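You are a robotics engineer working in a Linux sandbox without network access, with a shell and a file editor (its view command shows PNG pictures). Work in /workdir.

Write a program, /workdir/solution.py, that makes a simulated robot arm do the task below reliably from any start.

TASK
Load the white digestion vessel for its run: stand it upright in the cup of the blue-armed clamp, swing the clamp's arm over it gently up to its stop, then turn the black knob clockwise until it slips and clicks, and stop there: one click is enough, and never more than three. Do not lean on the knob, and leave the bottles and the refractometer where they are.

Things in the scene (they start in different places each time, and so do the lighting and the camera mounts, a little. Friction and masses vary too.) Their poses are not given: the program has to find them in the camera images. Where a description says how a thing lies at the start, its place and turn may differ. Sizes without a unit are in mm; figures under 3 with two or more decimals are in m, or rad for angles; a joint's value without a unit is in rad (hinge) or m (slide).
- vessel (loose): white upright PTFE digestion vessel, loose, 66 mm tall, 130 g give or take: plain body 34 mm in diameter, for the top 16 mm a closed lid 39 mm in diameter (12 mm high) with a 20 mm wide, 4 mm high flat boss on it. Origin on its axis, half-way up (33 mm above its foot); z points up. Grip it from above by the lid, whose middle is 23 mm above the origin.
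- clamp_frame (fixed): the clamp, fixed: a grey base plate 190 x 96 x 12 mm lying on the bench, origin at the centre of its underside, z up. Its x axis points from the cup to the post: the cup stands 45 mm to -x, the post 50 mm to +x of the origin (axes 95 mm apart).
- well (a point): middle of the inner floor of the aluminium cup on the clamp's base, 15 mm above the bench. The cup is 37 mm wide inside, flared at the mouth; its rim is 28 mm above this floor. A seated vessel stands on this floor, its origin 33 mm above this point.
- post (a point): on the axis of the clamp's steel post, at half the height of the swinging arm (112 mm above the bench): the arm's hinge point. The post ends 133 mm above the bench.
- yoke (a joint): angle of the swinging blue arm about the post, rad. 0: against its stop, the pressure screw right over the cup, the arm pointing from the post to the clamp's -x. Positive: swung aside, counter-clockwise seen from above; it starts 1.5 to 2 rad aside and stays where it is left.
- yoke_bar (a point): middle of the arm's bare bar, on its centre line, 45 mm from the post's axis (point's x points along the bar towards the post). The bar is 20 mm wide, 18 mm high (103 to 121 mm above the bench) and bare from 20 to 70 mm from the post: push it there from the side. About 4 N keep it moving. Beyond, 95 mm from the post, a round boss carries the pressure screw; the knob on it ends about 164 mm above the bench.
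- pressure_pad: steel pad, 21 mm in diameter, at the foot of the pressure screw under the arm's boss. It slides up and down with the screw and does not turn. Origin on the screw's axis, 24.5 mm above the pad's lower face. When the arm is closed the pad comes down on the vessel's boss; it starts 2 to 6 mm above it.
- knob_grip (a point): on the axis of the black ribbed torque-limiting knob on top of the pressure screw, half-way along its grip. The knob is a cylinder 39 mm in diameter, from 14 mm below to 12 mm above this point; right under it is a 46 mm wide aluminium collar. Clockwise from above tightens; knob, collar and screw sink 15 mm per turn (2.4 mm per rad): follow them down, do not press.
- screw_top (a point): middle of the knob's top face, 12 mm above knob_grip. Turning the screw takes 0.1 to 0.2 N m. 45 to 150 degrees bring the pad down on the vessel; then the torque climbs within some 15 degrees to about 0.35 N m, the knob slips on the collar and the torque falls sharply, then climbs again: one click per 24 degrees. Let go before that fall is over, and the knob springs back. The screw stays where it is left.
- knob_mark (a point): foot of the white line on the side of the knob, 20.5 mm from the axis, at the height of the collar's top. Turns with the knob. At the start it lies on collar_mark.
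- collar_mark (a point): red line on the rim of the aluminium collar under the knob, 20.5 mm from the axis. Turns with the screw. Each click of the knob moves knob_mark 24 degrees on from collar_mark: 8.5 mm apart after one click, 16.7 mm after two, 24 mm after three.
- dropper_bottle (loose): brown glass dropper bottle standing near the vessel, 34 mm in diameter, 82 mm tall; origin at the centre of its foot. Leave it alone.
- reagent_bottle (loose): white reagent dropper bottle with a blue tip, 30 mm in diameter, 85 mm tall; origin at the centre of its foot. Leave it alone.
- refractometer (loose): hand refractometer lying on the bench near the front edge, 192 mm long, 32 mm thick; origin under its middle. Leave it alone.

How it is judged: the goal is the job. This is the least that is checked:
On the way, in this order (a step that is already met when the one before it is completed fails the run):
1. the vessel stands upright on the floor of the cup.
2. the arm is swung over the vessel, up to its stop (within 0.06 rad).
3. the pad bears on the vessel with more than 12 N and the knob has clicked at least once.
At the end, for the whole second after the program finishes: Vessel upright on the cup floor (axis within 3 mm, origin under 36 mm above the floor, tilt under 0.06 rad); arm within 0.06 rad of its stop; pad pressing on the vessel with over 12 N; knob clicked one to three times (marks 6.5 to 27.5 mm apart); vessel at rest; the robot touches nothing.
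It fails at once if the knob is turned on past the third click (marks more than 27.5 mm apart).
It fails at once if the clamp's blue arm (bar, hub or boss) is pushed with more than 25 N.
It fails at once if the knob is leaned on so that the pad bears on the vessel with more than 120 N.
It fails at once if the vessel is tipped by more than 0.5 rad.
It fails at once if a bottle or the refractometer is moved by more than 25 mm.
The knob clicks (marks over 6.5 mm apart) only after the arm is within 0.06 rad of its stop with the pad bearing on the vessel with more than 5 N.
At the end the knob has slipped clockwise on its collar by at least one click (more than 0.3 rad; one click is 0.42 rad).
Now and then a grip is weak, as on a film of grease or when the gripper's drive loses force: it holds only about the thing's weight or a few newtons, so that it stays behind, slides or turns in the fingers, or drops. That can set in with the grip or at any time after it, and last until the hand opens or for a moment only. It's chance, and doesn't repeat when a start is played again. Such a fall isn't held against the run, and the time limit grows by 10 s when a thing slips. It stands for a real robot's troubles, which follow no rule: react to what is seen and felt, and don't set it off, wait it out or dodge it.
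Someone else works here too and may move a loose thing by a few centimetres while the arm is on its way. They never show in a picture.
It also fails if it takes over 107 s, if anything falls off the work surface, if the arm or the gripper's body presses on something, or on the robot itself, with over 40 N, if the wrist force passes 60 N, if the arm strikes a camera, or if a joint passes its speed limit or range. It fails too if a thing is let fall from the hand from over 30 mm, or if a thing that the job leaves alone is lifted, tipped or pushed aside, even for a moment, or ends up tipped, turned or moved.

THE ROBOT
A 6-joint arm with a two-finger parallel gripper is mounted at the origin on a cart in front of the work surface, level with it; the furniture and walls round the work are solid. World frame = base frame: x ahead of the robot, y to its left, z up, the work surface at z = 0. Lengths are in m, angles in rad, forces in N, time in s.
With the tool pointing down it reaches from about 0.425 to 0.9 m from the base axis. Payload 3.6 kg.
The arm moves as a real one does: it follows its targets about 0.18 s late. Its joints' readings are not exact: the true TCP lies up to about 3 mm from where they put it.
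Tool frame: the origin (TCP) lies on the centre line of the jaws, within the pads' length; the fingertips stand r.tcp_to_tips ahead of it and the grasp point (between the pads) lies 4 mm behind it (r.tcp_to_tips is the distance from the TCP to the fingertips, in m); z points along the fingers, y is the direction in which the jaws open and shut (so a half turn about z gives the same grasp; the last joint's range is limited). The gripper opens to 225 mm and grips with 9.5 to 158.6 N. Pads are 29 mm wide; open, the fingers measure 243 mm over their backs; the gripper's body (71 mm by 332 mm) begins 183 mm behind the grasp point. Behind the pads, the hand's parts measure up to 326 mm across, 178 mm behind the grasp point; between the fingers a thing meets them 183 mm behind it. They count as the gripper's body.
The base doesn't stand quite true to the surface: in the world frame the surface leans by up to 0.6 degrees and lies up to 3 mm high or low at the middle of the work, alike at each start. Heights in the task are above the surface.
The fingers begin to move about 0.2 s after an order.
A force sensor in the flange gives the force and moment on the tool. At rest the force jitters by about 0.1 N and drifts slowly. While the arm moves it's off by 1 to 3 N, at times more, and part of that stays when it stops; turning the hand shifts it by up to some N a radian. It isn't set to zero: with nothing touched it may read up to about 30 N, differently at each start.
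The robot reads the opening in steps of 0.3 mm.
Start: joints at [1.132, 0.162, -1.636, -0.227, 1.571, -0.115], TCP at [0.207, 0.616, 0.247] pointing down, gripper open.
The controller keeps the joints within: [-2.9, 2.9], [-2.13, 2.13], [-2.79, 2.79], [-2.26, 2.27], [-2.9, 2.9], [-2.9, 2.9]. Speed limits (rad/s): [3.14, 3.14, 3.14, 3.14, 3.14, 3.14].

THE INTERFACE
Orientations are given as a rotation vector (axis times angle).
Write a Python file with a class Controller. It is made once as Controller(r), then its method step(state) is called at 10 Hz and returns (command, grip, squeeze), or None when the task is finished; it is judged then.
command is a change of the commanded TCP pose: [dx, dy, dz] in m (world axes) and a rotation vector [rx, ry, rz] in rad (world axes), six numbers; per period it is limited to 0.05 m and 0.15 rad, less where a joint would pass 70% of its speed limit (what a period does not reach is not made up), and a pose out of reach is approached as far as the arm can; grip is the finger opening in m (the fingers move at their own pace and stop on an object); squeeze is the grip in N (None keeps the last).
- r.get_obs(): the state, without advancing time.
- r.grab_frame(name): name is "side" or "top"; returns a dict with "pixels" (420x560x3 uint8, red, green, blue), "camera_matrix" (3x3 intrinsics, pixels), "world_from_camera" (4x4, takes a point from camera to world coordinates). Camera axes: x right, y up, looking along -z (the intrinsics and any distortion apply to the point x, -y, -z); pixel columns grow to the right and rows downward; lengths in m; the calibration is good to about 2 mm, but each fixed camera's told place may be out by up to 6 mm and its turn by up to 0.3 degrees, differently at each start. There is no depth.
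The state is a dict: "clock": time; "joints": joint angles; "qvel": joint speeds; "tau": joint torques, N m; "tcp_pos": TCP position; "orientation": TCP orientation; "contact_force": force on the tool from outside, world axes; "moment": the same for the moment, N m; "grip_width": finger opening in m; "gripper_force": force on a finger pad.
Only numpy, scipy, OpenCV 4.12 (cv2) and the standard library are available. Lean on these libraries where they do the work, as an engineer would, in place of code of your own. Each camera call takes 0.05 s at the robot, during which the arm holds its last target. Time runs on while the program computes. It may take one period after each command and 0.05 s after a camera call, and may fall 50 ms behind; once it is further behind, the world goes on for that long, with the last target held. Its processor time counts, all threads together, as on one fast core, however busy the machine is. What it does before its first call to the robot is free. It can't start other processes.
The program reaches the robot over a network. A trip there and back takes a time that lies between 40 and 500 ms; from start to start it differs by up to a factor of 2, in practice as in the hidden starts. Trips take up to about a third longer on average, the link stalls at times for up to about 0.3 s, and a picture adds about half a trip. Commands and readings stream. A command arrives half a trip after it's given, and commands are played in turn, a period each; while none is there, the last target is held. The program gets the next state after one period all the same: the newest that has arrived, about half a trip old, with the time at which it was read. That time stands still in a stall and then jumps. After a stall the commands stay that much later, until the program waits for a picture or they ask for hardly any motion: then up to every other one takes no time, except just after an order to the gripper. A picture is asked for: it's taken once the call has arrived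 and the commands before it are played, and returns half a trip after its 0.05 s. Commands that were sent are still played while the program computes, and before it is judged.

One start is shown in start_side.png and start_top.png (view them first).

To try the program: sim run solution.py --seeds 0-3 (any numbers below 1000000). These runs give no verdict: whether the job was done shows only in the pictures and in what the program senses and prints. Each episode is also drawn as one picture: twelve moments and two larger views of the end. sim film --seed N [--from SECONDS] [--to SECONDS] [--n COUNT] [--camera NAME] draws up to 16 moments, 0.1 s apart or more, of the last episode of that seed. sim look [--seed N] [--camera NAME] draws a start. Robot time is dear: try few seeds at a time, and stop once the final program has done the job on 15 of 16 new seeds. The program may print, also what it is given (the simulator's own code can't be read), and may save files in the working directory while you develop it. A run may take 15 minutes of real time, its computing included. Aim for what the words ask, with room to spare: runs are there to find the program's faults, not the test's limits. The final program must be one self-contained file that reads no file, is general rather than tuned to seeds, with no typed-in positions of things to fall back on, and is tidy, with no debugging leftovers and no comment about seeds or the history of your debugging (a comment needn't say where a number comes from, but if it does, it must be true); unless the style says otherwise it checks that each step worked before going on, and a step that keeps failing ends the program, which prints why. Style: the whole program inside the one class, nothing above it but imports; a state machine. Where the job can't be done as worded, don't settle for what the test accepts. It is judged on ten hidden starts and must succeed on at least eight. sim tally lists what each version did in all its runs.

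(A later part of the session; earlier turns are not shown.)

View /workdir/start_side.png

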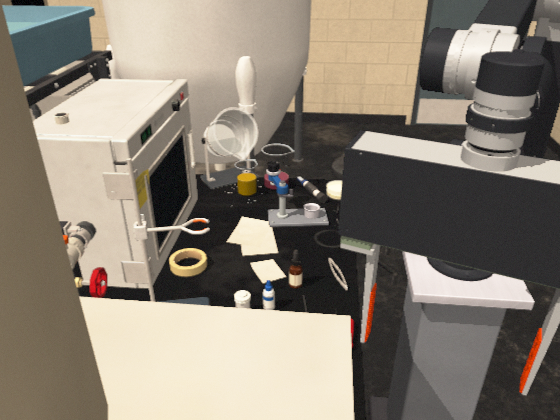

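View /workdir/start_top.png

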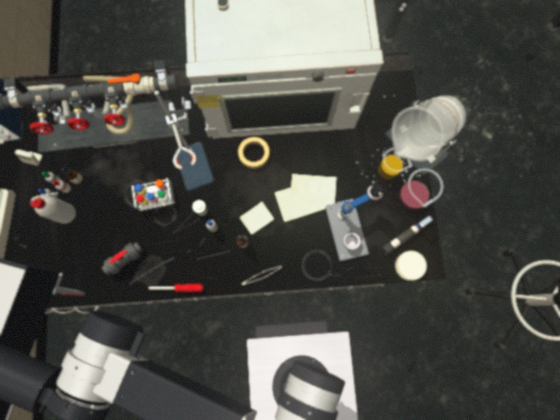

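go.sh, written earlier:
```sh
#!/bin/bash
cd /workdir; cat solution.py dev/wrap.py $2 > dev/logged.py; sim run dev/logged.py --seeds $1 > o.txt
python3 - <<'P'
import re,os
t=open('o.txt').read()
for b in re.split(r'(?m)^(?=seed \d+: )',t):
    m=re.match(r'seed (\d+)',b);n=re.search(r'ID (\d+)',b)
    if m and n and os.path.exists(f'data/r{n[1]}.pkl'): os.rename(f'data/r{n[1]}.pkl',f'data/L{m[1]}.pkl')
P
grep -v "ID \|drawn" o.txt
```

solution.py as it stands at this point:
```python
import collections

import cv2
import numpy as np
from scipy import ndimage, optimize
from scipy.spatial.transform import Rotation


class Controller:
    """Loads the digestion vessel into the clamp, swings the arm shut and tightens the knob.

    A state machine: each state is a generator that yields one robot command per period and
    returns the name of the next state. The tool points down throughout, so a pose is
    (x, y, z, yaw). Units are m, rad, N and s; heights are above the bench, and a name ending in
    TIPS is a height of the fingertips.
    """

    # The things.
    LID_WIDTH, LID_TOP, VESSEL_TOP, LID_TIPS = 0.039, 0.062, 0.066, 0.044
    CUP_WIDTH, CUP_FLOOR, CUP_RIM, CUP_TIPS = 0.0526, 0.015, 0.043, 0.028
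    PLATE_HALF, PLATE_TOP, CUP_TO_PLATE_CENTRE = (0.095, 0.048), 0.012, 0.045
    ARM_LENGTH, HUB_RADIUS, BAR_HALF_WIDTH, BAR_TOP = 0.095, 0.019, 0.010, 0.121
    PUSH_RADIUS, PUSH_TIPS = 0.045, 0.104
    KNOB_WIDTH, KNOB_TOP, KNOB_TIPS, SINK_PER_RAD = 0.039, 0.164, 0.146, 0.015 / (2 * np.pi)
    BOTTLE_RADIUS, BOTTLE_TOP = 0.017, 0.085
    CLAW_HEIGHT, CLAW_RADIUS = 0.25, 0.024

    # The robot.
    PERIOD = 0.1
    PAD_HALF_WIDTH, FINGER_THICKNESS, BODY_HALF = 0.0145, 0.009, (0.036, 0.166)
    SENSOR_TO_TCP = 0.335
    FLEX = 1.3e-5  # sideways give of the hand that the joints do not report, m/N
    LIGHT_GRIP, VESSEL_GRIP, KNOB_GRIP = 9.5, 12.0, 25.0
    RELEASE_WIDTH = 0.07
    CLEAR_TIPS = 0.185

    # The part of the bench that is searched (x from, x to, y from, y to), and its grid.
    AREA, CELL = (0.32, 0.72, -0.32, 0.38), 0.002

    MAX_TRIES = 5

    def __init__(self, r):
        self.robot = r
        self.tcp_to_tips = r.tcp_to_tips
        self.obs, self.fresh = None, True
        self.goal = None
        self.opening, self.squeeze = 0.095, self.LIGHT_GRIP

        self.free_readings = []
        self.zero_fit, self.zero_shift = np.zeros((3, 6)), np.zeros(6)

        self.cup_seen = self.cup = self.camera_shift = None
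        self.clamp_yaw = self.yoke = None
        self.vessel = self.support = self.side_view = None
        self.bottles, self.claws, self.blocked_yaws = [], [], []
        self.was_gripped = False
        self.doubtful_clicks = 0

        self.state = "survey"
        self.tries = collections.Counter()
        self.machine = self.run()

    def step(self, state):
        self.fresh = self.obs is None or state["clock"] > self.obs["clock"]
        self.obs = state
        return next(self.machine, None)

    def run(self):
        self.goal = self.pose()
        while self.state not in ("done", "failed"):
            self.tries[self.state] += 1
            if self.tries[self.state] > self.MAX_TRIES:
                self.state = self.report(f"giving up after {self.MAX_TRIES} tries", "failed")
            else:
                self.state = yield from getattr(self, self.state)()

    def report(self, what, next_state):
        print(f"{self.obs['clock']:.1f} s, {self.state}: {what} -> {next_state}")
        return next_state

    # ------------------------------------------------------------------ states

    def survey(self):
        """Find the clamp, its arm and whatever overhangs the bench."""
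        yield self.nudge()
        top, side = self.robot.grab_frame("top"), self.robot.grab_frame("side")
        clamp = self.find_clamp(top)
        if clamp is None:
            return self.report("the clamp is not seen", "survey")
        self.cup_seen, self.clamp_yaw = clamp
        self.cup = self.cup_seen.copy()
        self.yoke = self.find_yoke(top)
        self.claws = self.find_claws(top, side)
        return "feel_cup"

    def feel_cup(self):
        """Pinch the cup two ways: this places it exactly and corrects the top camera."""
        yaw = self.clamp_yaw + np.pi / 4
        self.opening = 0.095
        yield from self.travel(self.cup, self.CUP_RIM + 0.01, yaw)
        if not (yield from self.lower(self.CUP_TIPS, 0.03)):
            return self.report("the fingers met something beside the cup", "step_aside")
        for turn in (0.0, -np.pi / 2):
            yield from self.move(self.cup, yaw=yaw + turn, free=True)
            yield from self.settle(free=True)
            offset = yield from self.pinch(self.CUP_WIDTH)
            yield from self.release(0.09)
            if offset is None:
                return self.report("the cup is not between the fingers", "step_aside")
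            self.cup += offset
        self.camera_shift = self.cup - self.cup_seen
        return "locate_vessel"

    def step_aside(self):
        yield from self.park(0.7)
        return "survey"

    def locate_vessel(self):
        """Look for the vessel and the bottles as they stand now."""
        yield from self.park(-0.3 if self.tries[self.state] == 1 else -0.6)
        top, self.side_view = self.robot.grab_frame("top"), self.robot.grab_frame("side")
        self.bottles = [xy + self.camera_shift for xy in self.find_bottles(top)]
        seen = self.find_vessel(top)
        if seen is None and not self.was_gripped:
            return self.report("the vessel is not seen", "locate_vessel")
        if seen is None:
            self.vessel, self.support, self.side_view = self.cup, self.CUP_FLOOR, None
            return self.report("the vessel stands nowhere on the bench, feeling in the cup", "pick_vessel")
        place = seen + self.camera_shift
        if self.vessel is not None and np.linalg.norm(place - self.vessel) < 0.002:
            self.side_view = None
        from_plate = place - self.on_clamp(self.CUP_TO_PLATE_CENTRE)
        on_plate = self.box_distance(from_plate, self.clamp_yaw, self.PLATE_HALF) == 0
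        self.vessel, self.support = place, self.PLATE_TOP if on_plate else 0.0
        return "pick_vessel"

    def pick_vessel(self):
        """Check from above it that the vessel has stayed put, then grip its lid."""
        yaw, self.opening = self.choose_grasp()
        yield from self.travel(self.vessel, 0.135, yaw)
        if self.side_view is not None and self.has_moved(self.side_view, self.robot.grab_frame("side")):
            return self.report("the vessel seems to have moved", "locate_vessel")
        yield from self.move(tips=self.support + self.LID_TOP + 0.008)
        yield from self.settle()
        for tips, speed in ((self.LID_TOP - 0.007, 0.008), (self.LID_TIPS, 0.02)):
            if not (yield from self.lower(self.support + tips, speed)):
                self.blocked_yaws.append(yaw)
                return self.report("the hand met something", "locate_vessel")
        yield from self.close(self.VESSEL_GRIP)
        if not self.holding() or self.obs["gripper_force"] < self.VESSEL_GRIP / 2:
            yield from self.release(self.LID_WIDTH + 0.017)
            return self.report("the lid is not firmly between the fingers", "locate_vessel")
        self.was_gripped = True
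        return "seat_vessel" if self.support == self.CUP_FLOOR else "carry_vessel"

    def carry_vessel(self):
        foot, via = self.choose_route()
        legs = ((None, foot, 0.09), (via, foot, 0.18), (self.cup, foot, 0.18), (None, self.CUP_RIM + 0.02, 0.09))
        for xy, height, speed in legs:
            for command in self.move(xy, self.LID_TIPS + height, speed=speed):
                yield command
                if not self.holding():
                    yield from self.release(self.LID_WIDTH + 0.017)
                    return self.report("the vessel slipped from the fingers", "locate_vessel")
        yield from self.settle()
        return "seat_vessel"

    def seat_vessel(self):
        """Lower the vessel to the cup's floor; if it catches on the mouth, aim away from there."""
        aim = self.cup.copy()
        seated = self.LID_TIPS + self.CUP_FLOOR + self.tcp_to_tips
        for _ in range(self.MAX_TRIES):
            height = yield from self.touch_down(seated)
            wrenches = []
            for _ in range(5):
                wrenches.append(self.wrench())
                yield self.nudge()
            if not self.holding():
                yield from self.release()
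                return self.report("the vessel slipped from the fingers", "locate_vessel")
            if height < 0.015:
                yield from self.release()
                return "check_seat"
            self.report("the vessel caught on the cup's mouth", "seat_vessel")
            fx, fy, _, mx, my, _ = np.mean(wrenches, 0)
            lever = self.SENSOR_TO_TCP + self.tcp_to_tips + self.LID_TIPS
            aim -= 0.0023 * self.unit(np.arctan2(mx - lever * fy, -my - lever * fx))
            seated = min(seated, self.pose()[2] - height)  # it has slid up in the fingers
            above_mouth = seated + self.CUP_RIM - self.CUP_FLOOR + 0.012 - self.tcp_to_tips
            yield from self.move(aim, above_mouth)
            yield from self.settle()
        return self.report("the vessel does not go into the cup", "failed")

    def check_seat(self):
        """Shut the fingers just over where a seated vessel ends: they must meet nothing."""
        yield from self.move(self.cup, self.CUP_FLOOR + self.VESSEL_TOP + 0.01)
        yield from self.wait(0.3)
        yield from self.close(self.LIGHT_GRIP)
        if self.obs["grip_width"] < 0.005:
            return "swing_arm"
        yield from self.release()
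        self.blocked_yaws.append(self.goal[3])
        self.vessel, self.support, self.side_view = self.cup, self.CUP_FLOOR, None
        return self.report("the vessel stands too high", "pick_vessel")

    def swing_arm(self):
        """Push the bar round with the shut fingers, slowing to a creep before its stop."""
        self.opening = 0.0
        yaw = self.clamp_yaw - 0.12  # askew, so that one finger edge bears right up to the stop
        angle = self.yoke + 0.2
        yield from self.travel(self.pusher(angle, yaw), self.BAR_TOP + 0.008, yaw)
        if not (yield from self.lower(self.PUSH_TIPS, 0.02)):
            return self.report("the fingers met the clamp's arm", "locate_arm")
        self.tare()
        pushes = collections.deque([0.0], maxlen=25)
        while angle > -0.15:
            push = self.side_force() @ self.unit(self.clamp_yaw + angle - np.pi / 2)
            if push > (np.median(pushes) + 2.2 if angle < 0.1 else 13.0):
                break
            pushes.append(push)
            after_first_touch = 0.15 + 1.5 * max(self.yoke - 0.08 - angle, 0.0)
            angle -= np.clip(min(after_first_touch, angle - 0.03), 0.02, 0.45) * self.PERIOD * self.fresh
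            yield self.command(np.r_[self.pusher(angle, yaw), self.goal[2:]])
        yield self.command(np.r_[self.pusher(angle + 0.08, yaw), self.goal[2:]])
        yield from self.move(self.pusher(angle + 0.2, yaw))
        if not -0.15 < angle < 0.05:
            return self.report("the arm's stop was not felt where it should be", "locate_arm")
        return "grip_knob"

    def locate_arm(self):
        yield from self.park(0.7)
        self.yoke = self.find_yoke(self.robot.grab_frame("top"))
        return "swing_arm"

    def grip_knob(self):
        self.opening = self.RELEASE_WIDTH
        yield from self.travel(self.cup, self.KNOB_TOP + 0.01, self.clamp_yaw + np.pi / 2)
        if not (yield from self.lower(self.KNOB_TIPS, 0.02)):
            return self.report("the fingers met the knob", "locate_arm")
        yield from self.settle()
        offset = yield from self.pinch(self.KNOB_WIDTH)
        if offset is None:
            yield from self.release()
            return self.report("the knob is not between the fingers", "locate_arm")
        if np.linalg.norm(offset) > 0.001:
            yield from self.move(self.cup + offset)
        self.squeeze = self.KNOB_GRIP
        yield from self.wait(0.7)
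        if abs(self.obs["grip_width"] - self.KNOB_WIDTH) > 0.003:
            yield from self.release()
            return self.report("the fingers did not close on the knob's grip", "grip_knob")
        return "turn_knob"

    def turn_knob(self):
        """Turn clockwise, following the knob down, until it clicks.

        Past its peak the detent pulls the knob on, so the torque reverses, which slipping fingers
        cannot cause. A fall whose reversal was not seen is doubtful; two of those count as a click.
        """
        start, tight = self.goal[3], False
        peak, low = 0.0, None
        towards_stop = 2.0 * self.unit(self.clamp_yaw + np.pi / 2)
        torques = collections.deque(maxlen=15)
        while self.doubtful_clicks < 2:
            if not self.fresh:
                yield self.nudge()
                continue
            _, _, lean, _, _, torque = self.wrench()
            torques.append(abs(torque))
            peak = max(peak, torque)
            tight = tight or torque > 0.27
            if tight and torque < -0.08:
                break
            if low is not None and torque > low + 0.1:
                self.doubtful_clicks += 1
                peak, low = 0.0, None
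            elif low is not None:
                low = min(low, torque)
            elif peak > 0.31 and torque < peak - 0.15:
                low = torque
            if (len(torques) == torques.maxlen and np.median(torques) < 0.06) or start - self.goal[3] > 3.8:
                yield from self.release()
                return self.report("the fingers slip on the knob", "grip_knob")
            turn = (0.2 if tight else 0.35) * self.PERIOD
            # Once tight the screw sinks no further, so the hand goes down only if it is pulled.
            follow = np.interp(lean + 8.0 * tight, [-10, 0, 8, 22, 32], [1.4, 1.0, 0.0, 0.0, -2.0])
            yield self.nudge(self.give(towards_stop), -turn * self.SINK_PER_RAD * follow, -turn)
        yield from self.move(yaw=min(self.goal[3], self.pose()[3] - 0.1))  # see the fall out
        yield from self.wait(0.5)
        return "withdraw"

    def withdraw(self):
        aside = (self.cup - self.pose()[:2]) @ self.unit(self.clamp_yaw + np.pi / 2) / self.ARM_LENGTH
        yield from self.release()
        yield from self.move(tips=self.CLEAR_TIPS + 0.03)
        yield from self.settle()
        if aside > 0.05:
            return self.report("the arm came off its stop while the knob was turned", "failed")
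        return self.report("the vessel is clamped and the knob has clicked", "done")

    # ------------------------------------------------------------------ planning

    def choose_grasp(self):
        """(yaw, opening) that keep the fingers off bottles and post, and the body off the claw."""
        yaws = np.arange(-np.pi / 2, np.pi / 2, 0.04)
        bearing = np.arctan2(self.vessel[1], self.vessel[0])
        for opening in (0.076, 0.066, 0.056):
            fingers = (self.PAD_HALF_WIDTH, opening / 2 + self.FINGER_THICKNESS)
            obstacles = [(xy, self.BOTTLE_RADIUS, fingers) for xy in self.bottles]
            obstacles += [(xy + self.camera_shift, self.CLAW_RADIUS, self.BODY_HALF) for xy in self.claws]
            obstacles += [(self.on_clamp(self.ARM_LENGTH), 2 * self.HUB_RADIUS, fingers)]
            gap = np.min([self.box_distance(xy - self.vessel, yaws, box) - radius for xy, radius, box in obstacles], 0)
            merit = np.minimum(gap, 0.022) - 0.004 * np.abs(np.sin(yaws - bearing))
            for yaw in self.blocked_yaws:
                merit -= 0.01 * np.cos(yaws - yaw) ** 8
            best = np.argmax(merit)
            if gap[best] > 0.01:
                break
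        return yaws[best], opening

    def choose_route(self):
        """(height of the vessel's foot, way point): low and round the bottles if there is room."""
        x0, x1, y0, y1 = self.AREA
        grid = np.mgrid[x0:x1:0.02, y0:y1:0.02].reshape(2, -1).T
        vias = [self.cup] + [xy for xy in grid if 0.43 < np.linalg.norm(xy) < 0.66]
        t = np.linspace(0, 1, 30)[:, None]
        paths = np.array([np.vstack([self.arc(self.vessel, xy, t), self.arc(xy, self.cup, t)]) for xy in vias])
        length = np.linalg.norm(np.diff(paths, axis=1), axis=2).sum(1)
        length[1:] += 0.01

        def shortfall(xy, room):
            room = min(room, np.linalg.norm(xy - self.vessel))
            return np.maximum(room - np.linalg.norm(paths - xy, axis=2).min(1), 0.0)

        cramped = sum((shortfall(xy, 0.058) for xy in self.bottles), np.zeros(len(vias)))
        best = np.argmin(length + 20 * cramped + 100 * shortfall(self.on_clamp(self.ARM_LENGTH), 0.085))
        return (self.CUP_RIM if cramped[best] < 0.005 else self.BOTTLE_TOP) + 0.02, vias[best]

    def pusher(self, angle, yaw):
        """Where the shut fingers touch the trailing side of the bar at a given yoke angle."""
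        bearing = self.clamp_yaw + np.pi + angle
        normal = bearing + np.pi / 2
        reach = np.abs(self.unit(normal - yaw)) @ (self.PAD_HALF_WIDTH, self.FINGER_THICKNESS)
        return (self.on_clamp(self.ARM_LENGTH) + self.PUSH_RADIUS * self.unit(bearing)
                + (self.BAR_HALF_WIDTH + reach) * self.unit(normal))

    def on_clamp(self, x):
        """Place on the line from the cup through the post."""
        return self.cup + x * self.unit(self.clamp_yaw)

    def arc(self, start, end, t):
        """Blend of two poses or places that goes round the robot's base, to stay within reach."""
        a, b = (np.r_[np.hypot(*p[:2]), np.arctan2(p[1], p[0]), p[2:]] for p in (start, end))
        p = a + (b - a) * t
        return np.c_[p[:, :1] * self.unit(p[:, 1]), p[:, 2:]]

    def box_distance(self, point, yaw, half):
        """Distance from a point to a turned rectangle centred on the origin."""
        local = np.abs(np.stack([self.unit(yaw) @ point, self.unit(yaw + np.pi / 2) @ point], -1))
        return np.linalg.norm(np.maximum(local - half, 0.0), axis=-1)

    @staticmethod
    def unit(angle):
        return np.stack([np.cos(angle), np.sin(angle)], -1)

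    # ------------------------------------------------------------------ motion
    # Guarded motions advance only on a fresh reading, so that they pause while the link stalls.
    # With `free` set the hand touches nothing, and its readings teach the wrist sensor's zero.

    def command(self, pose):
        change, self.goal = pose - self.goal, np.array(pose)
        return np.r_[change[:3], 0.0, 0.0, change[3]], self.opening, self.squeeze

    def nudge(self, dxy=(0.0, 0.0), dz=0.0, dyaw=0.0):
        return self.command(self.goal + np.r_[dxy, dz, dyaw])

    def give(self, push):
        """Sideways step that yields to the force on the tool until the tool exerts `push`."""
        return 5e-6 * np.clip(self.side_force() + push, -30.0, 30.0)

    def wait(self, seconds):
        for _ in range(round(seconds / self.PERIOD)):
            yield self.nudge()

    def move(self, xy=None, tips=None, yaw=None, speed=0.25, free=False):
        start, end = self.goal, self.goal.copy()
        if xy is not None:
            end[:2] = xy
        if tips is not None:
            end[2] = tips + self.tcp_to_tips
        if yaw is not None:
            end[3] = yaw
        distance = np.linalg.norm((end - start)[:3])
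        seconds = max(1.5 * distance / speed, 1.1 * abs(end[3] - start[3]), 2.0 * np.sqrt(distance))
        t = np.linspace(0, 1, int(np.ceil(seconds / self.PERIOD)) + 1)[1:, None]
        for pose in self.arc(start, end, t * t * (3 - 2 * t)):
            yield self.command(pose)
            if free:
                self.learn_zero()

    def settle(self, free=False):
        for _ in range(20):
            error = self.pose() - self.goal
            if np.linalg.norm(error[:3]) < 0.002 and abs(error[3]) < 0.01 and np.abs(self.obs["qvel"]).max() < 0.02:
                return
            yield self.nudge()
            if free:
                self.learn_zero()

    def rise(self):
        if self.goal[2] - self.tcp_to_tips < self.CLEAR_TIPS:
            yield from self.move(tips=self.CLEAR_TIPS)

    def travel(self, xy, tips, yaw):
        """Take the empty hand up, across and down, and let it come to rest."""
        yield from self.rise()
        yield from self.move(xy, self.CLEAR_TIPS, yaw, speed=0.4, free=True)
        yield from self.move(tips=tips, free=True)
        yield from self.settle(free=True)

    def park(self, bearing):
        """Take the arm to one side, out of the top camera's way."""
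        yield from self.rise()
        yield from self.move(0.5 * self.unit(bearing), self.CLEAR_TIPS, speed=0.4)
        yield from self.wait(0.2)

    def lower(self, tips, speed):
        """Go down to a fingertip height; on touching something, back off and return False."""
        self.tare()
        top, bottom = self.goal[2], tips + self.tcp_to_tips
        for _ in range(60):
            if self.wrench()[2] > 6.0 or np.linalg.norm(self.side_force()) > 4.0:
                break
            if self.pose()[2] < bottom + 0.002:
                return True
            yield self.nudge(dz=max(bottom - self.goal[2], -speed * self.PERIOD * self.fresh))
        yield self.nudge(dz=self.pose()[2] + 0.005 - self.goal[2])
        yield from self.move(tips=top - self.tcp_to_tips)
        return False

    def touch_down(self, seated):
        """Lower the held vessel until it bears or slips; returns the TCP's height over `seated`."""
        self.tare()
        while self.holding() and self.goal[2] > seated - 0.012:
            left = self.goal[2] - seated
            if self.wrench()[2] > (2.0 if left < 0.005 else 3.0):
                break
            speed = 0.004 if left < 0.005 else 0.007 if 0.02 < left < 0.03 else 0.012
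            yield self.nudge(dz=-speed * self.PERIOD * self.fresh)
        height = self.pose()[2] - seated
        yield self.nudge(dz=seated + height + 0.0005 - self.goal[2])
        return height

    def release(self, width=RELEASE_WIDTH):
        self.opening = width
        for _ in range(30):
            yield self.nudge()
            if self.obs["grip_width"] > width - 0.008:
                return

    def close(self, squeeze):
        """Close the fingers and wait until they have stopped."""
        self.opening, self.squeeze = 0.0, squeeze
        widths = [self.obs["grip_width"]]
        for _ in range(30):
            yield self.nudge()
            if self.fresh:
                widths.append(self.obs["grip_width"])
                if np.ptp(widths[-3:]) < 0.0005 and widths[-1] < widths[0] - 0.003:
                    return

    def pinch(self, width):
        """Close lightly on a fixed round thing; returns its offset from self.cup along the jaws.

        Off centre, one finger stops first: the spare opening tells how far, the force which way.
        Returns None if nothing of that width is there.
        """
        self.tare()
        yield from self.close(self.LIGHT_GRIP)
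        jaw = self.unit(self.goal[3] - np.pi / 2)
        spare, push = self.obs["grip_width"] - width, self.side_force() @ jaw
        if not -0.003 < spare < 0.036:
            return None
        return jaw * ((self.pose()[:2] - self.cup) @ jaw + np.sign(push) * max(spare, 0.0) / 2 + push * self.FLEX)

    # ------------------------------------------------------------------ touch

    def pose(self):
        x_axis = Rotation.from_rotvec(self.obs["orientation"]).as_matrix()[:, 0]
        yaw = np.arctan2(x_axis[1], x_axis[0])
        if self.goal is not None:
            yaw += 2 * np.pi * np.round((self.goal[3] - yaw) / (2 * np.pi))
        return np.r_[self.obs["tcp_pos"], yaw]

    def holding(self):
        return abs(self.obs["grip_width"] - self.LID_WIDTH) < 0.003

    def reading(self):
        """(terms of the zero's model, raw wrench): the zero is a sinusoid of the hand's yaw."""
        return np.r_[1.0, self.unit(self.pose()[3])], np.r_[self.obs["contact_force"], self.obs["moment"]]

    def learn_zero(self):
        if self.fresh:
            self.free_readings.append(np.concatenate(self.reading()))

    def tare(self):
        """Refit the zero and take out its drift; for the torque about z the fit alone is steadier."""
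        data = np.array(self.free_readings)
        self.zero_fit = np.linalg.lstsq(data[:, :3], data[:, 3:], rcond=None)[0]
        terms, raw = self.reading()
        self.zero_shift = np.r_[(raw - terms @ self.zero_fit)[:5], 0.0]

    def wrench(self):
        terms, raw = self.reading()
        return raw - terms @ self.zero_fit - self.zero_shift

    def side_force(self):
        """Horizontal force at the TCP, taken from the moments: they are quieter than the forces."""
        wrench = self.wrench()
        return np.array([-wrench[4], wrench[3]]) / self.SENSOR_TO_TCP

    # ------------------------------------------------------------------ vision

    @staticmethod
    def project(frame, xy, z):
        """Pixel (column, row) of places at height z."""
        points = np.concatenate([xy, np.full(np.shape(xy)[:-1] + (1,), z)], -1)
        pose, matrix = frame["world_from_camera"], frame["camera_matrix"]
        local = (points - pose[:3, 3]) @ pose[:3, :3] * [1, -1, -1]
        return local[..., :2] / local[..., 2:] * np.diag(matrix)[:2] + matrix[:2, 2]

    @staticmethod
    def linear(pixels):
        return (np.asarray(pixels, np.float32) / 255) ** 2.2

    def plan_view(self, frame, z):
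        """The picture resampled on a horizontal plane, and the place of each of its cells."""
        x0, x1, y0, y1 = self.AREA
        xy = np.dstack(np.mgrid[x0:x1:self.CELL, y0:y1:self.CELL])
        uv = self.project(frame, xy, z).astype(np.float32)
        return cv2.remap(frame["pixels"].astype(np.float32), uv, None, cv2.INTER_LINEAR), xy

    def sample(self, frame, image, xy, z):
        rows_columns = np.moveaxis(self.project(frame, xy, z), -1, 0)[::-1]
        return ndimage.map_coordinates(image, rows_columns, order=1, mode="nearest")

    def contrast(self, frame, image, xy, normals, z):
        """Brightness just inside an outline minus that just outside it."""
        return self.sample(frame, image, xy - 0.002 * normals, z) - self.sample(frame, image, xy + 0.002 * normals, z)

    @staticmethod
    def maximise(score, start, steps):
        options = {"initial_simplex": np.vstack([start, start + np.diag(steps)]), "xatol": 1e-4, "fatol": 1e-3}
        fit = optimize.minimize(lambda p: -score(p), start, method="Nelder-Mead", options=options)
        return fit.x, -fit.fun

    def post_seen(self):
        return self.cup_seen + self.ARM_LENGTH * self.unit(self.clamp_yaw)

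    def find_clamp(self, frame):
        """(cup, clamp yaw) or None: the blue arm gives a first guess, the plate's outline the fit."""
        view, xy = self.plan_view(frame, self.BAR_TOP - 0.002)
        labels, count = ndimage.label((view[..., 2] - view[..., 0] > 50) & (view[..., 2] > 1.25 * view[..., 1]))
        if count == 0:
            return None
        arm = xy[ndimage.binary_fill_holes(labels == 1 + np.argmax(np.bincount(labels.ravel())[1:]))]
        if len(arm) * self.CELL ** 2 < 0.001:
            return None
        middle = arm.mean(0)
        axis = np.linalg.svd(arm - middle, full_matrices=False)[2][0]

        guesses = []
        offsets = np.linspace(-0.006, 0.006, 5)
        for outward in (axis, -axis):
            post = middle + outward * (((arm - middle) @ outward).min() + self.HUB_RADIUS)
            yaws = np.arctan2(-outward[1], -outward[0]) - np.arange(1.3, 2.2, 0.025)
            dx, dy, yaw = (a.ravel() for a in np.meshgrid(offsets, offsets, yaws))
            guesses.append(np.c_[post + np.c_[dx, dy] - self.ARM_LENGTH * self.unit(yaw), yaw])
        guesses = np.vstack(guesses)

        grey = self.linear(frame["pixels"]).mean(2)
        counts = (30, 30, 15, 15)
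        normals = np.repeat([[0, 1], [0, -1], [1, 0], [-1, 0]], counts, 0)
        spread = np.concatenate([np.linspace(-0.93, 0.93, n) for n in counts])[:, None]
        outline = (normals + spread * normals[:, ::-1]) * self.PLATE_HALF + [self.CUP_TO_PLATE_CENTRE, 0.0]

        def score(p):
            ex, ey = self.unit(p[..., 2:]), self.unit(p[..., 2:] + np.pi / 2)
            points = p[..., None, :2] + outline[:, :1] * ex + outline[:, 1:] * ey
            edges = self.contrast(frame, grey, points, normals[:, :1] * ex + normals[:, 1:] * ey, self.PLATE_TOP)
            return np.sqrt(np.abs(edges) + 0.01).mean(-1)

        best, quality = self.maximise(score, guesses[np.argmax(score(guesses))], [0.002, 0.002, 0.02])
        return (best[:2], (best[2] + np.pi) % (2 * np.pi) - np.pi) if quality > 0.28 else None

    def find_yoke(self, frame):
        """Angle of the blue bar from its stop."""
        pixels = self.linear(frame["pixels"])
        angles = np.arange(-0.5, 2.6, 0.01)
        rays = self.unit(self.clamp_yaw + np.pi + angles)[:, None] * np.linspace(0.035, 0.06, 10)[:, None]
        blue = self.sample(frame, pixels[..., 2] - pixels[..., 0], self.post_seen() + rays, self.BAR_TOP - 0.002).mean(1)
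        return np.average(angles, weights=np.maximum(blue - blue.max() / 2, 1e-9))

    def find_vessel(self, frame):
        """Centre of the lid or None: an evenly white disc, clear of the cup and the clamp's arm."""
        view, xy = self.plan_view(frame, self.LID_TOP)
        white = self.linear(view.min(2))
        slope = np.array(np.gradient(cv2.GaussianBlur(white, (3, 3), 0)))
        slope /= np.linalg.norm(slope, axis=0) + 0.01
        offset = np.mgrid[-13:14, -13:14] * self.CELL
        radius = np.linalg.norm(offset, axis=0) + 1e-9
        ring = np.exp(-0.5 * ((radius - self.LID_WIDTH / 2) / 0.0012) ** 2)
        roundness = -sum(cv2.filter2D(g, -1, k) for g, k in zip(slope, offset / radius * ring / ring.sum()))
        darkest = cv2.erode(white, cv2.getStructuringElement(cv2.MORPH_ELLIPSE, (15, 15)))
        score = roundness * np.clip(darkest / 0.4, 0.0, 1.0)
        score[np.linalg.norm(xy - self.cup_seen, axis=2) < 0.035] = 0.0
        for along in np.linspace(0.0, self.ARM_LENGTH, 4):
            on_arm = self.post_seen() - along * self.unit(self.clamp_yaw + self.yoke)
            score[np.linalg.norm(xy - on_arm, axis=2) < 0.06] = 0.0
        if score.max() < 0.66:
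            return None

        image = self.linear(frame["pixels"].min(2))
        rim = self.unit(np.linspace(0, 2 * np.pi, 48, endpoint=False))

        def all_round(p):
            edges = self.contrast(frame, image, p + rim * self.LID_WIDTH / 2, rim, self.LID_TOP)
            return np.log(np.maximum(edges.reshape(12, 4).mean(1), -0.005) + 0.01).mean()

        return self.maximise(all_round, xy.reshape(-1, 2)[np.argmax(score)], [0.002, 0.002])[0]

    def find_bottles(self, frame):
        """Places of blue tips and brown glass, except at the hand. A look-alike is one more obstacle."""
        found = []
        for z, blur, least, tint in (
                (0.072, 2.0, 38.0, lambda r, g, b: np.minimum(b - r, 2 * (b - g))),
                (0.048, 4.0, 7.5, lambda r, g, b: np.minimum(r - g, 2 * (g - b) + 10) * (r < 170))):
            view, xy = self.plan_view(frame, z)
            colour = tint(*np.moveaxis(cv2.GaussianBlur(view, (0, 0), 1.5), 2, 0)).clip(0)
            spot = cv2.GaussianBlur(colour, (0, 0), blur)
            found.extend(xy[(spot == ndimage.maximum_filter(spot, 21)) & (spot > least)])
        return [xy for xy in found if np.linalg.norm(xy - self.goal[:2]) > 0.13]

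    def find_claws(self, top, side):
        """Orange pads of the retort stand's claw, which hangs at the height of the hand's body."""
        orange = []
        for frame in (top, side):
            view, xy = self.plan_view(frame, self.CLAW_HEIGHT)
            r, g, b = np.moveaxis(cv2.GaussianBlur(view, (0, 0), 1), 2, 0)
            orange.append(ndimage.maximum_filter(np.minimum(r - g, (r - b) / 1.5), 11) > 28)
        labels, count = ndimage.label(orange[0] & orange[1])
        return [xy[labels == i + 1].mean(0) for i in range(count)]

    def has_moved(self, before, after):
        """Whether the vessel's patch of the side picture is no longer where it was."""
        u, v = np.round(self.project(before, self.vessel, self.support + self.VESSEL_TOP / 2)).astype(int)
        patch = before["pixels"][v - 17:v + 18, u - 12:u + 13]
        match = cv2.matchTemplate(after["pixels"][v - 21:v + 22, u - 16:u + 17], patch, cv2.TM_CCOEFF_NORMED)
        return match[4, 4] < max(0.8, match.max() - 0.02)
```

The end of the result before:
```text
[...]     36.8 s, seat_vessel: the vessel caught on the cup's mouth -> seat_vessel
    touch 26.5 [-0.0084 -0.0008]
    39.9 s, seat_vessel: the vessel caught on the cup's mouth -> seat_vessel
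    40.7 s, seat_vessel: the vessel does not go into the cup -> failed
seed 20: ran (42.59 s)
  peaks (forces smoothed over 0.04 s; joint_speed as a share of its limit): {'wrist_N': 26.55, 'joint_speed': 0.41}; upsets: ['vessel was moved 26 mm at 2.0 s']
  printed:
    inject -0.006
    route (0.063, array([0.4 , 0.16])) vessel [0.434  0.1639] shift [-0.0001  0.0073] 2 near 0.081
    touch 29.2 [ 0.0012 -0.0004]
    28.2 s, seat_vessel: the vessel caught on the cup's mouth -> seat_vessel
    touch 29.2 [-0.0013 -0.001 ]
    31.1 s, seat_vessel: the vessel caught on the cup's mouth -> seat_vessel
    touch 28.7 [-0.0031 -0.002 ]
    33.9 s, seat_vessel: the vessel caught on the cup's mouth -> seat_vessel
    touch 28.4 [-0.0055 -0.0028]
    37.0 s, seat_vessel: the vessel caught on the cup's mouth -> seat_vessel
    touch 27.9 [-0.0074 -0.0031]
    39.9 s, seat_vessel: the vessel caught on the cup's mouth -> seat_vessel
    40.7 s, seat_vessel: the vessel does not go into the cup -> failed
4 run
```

```bash
cd /workdir; python3 - <<'E'
s=open('solution.py').read()
def rep(a,b):
    global s
    assert a in s,a
    s=s.replace(a,b)
rep("""            aim -= 0.0023 * self.unit(np.arctan2(mx - lever * fy, -my - lever * fx))
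""","""            caught_side = self.unit(np.arctan2(mx - lever * fy, -my - lever * fx))
            aim -= np.interp(height, [0.022, 0.026, 0.029], [0.0025, 0.0038, 0.0065]) * caught_side
""")
rep("0.007 if 0.02 < left < 0.03 else","0.006 if 0.02 < left < 0.032 else")
rep("np.linalg.norm(xy) < 0.66]","np.linalg.norm(xy) < 0.62]")
rep("""if it catches on the mouth, aim away from there.\"\"\"""","""if it catches on the mouth, aim away from there.

        The higher on the flare it catches, the further off it is.
        \"\"\"""")
open('solution.py','w').write(s)
E
cat > dev/inj1.py <<'E'

Logged=Controller
class Controller(Logged):
    def choose_grasp(s):
        y,o=super().choose_grasp()
        e=[.0045,-.0035,.006,-.006][int(abs(s.cup_seen[0])*1e3)%4]
        if s.support==0: s.vessel=s.vessel+e*s.unit(y); print('inject',e)
        return y,o
    def swing_arm(s):
        yield s.nudge(); return 'done'
E
cat > dev/inj2.py <<'E'

Logged=Controller
class Controller(Logged):
    """fault injection: the fingers part for a moment on the way, or over the cup"""
    def step(s,st):
        c=super().step(st)
        want=('carry_vessel',20) if int(abs(s.cup_seen[0] if s.cup_seen is not None else 0)*1e3)%2 else ('seat_vessel',8)
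        if c is not None and s.state==want[0] and s.tries[want[0]]==1:
            s._k=getattr(s,'_k',0)+1
            if want[1]<s._k<want[1]+3: c=(c[0],.042,c[2])
        return c
    def swing_arm(s):
        yield s.nudge(); return 'done'
E
dev/go.sh 18-20 dev/inj1.py | grep -v "^    \["; dev/go.sh 4-6 dev/inj2.py | grep -v "^    \["
```

```text
seed 18: ran (47.14 s)
  peaks (forces smoothed over 0.04 s; joint_speed as a share of its limit): {'wrist_N': 26.26, 'joint_speed': 0.41}; upsets: ['vessel was moved 35 mm at 2.1 s']
  printed:
    inject 0.0045
    route (0.063, array([0.48, 0.22])) vessel [0.5716 0.3283] shift [-0.0025 -0.007 ] 2 near 0.126
    touch 21.1 [0.0006 0.    ]
    31.8 s, seat_vessel: the vessel caught on the cup's mouth -> seat_vessel
    touch 24.0 [ 0.0018 -0.0022]
    35.8 s, seat_vessel: the vessel caught on the cup's mouth -> seat_vessel
    touch 28.8 [ 0.0003 -0.0049]
    38.8 s, seat_vessel: the vessel caught on the cup's mouth -> seat_vessel
    touch 30.4 [ 0.0016 -0.0114]
    41.7 s, seat_vessel: the vessel caught on the cup's mouth -> seat_vessel
    touch 30.4 [-0.0049 -0.0118]
    44.5 s, seat_vessel: the vessel caught on the cup's mouth -> seat_vessel
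    45.3 s, seat_vessel: the vessel does not go into the cup -> failed
seed 19: ran (44.97 s)
  peaks (forces smoothed over 0.04 s; joint_speed as a share of its limit): {'wrist_N': 26.93, 'joint_speed': 0.41}
  printed:
    inject -0.006
    route (0.063, array([ 0.4218, -0.1468])) vessel [0.4542 0.1043] shift [-0.0053 -0.0079] 3 near 0.100
    touch 29.4 [0.0007 0.0001]
    28.5 s, seat_vessel: the vessel caught on the cup's mouth -> seat_vessel
    touch 24.3 [-0.0048 -0.0028]
    32.3 s, seat_vessel: the vessel caught on the cup's mouth -> seat_vessel
    touch 24.7 [-0.008  -0.0041]
    36.0 s, seat_vessel: the vessel caught on the cup's mouth -> seat_vessel
    touch 25.7 [-0.0114 -0.0027]
    39.5 s, seat_vessel: the vessel caught on the cup's mouth -> seat_vessel
    touch 30.0 [-0.0118 -0.0062]
    42.3 s, seat_vessel: the vessel caught on the cup's mouth -> seat_vessel
    43.1 s, seat_vessel: the vessel does not go into the cup -> failed
seed 20: ran (43.54 s)
  peaks (forces smoothed over 0.04 s; joint_speed as a share of its limit): {'wrist_N': 25.99, 'joint_speed': 0.41}; upsets: ['vessel was moved 26 mm at 2.0 s']
  printed:
    inject -0.006
    route (0.063, array([0.4 , 0.16])) vessel [0.434  0.1639] shift [-0.0001  0.0073] 2 near 0.081
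    touch 29.3 [ 0.0009 -0.0002]
    28.3 s, seat_vessel: the vessel caught on the cup's mouth -> seat_vessel
    touch 24.1 [-0.0046 -0.003 ]
    32.4 s, seat_vessel: the vessel caught on the cup's mouth -> seat_vessel
    touch 3.8 [-0.0082 -0.0039]
3 run
seed 4: ran (50.59 s, 0.06 s of it while the program computed)
  peaks (forces smoothed over 0.04 s; joint_speed as a share of its limit): {'wrist_N': 24.92, 'joint_speed': 0.41}
  printed:
    route (0.063, array([0.5397, 0.0222])) vessel [0.4332 0.0991] shift [ 0.0046 -0.0021] 2 near 0.174
    24.9 s, carry_vessel: the vessel slipped from the fingers -> locate_vessel
    route (0.063, array([0.5397, 0.0222])) vessel [0.4316 0.0999] shift [ 0.0046 -0.0021] 2 near 0.174
    touch -0.3 [0.0007 0.0001]
seed 5: ran (42.96 s)
  peaks (forces smoothed over 0.04 s; joint_speed as a share of its limit): {'wrist_N': 16.52, 'joint_speed': 0.41}
  printed:
    route (0.063, array([ 0.52, -0.04])) vessel [0.6053 0.0986] shift [-0.     -0.0004] 2 near 0.154
    touch 34.1 [0.0001 0.0002]
    28.2 s, seat_vessel: the vessel slipped from the fingers -> locate_vessel
    30.0 s, locate_vessel: the vessel stands nowhere on the bench, feeling in the cup -> pick_vessel
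    touch 0.5 [ 0.0009 -0.0001]
seed 6: ran (50.63 s)
  peaks (forces smoothed over 0.04 s; joint_speed as a share of its limit): {'wrist_N': 27.05, 'joint_speed': 0.41}
  printed:
    route (0.063, array([0.44, 0.18])) vessel [0.5585 0.215 ] shift [-0.0032  0.0016] 2 near 0.089
    25.6 s, carry_vessel: the vessel slipped from the fingers -> locate_vessel
    route (0.063, array([ 0.4525, -0.0196])) vessel [0.4405 0.1815] shift [-0.0032  0.0016] 2 near 0.082
    touch 1.0 [0.0006 0.0001]
3 run
```

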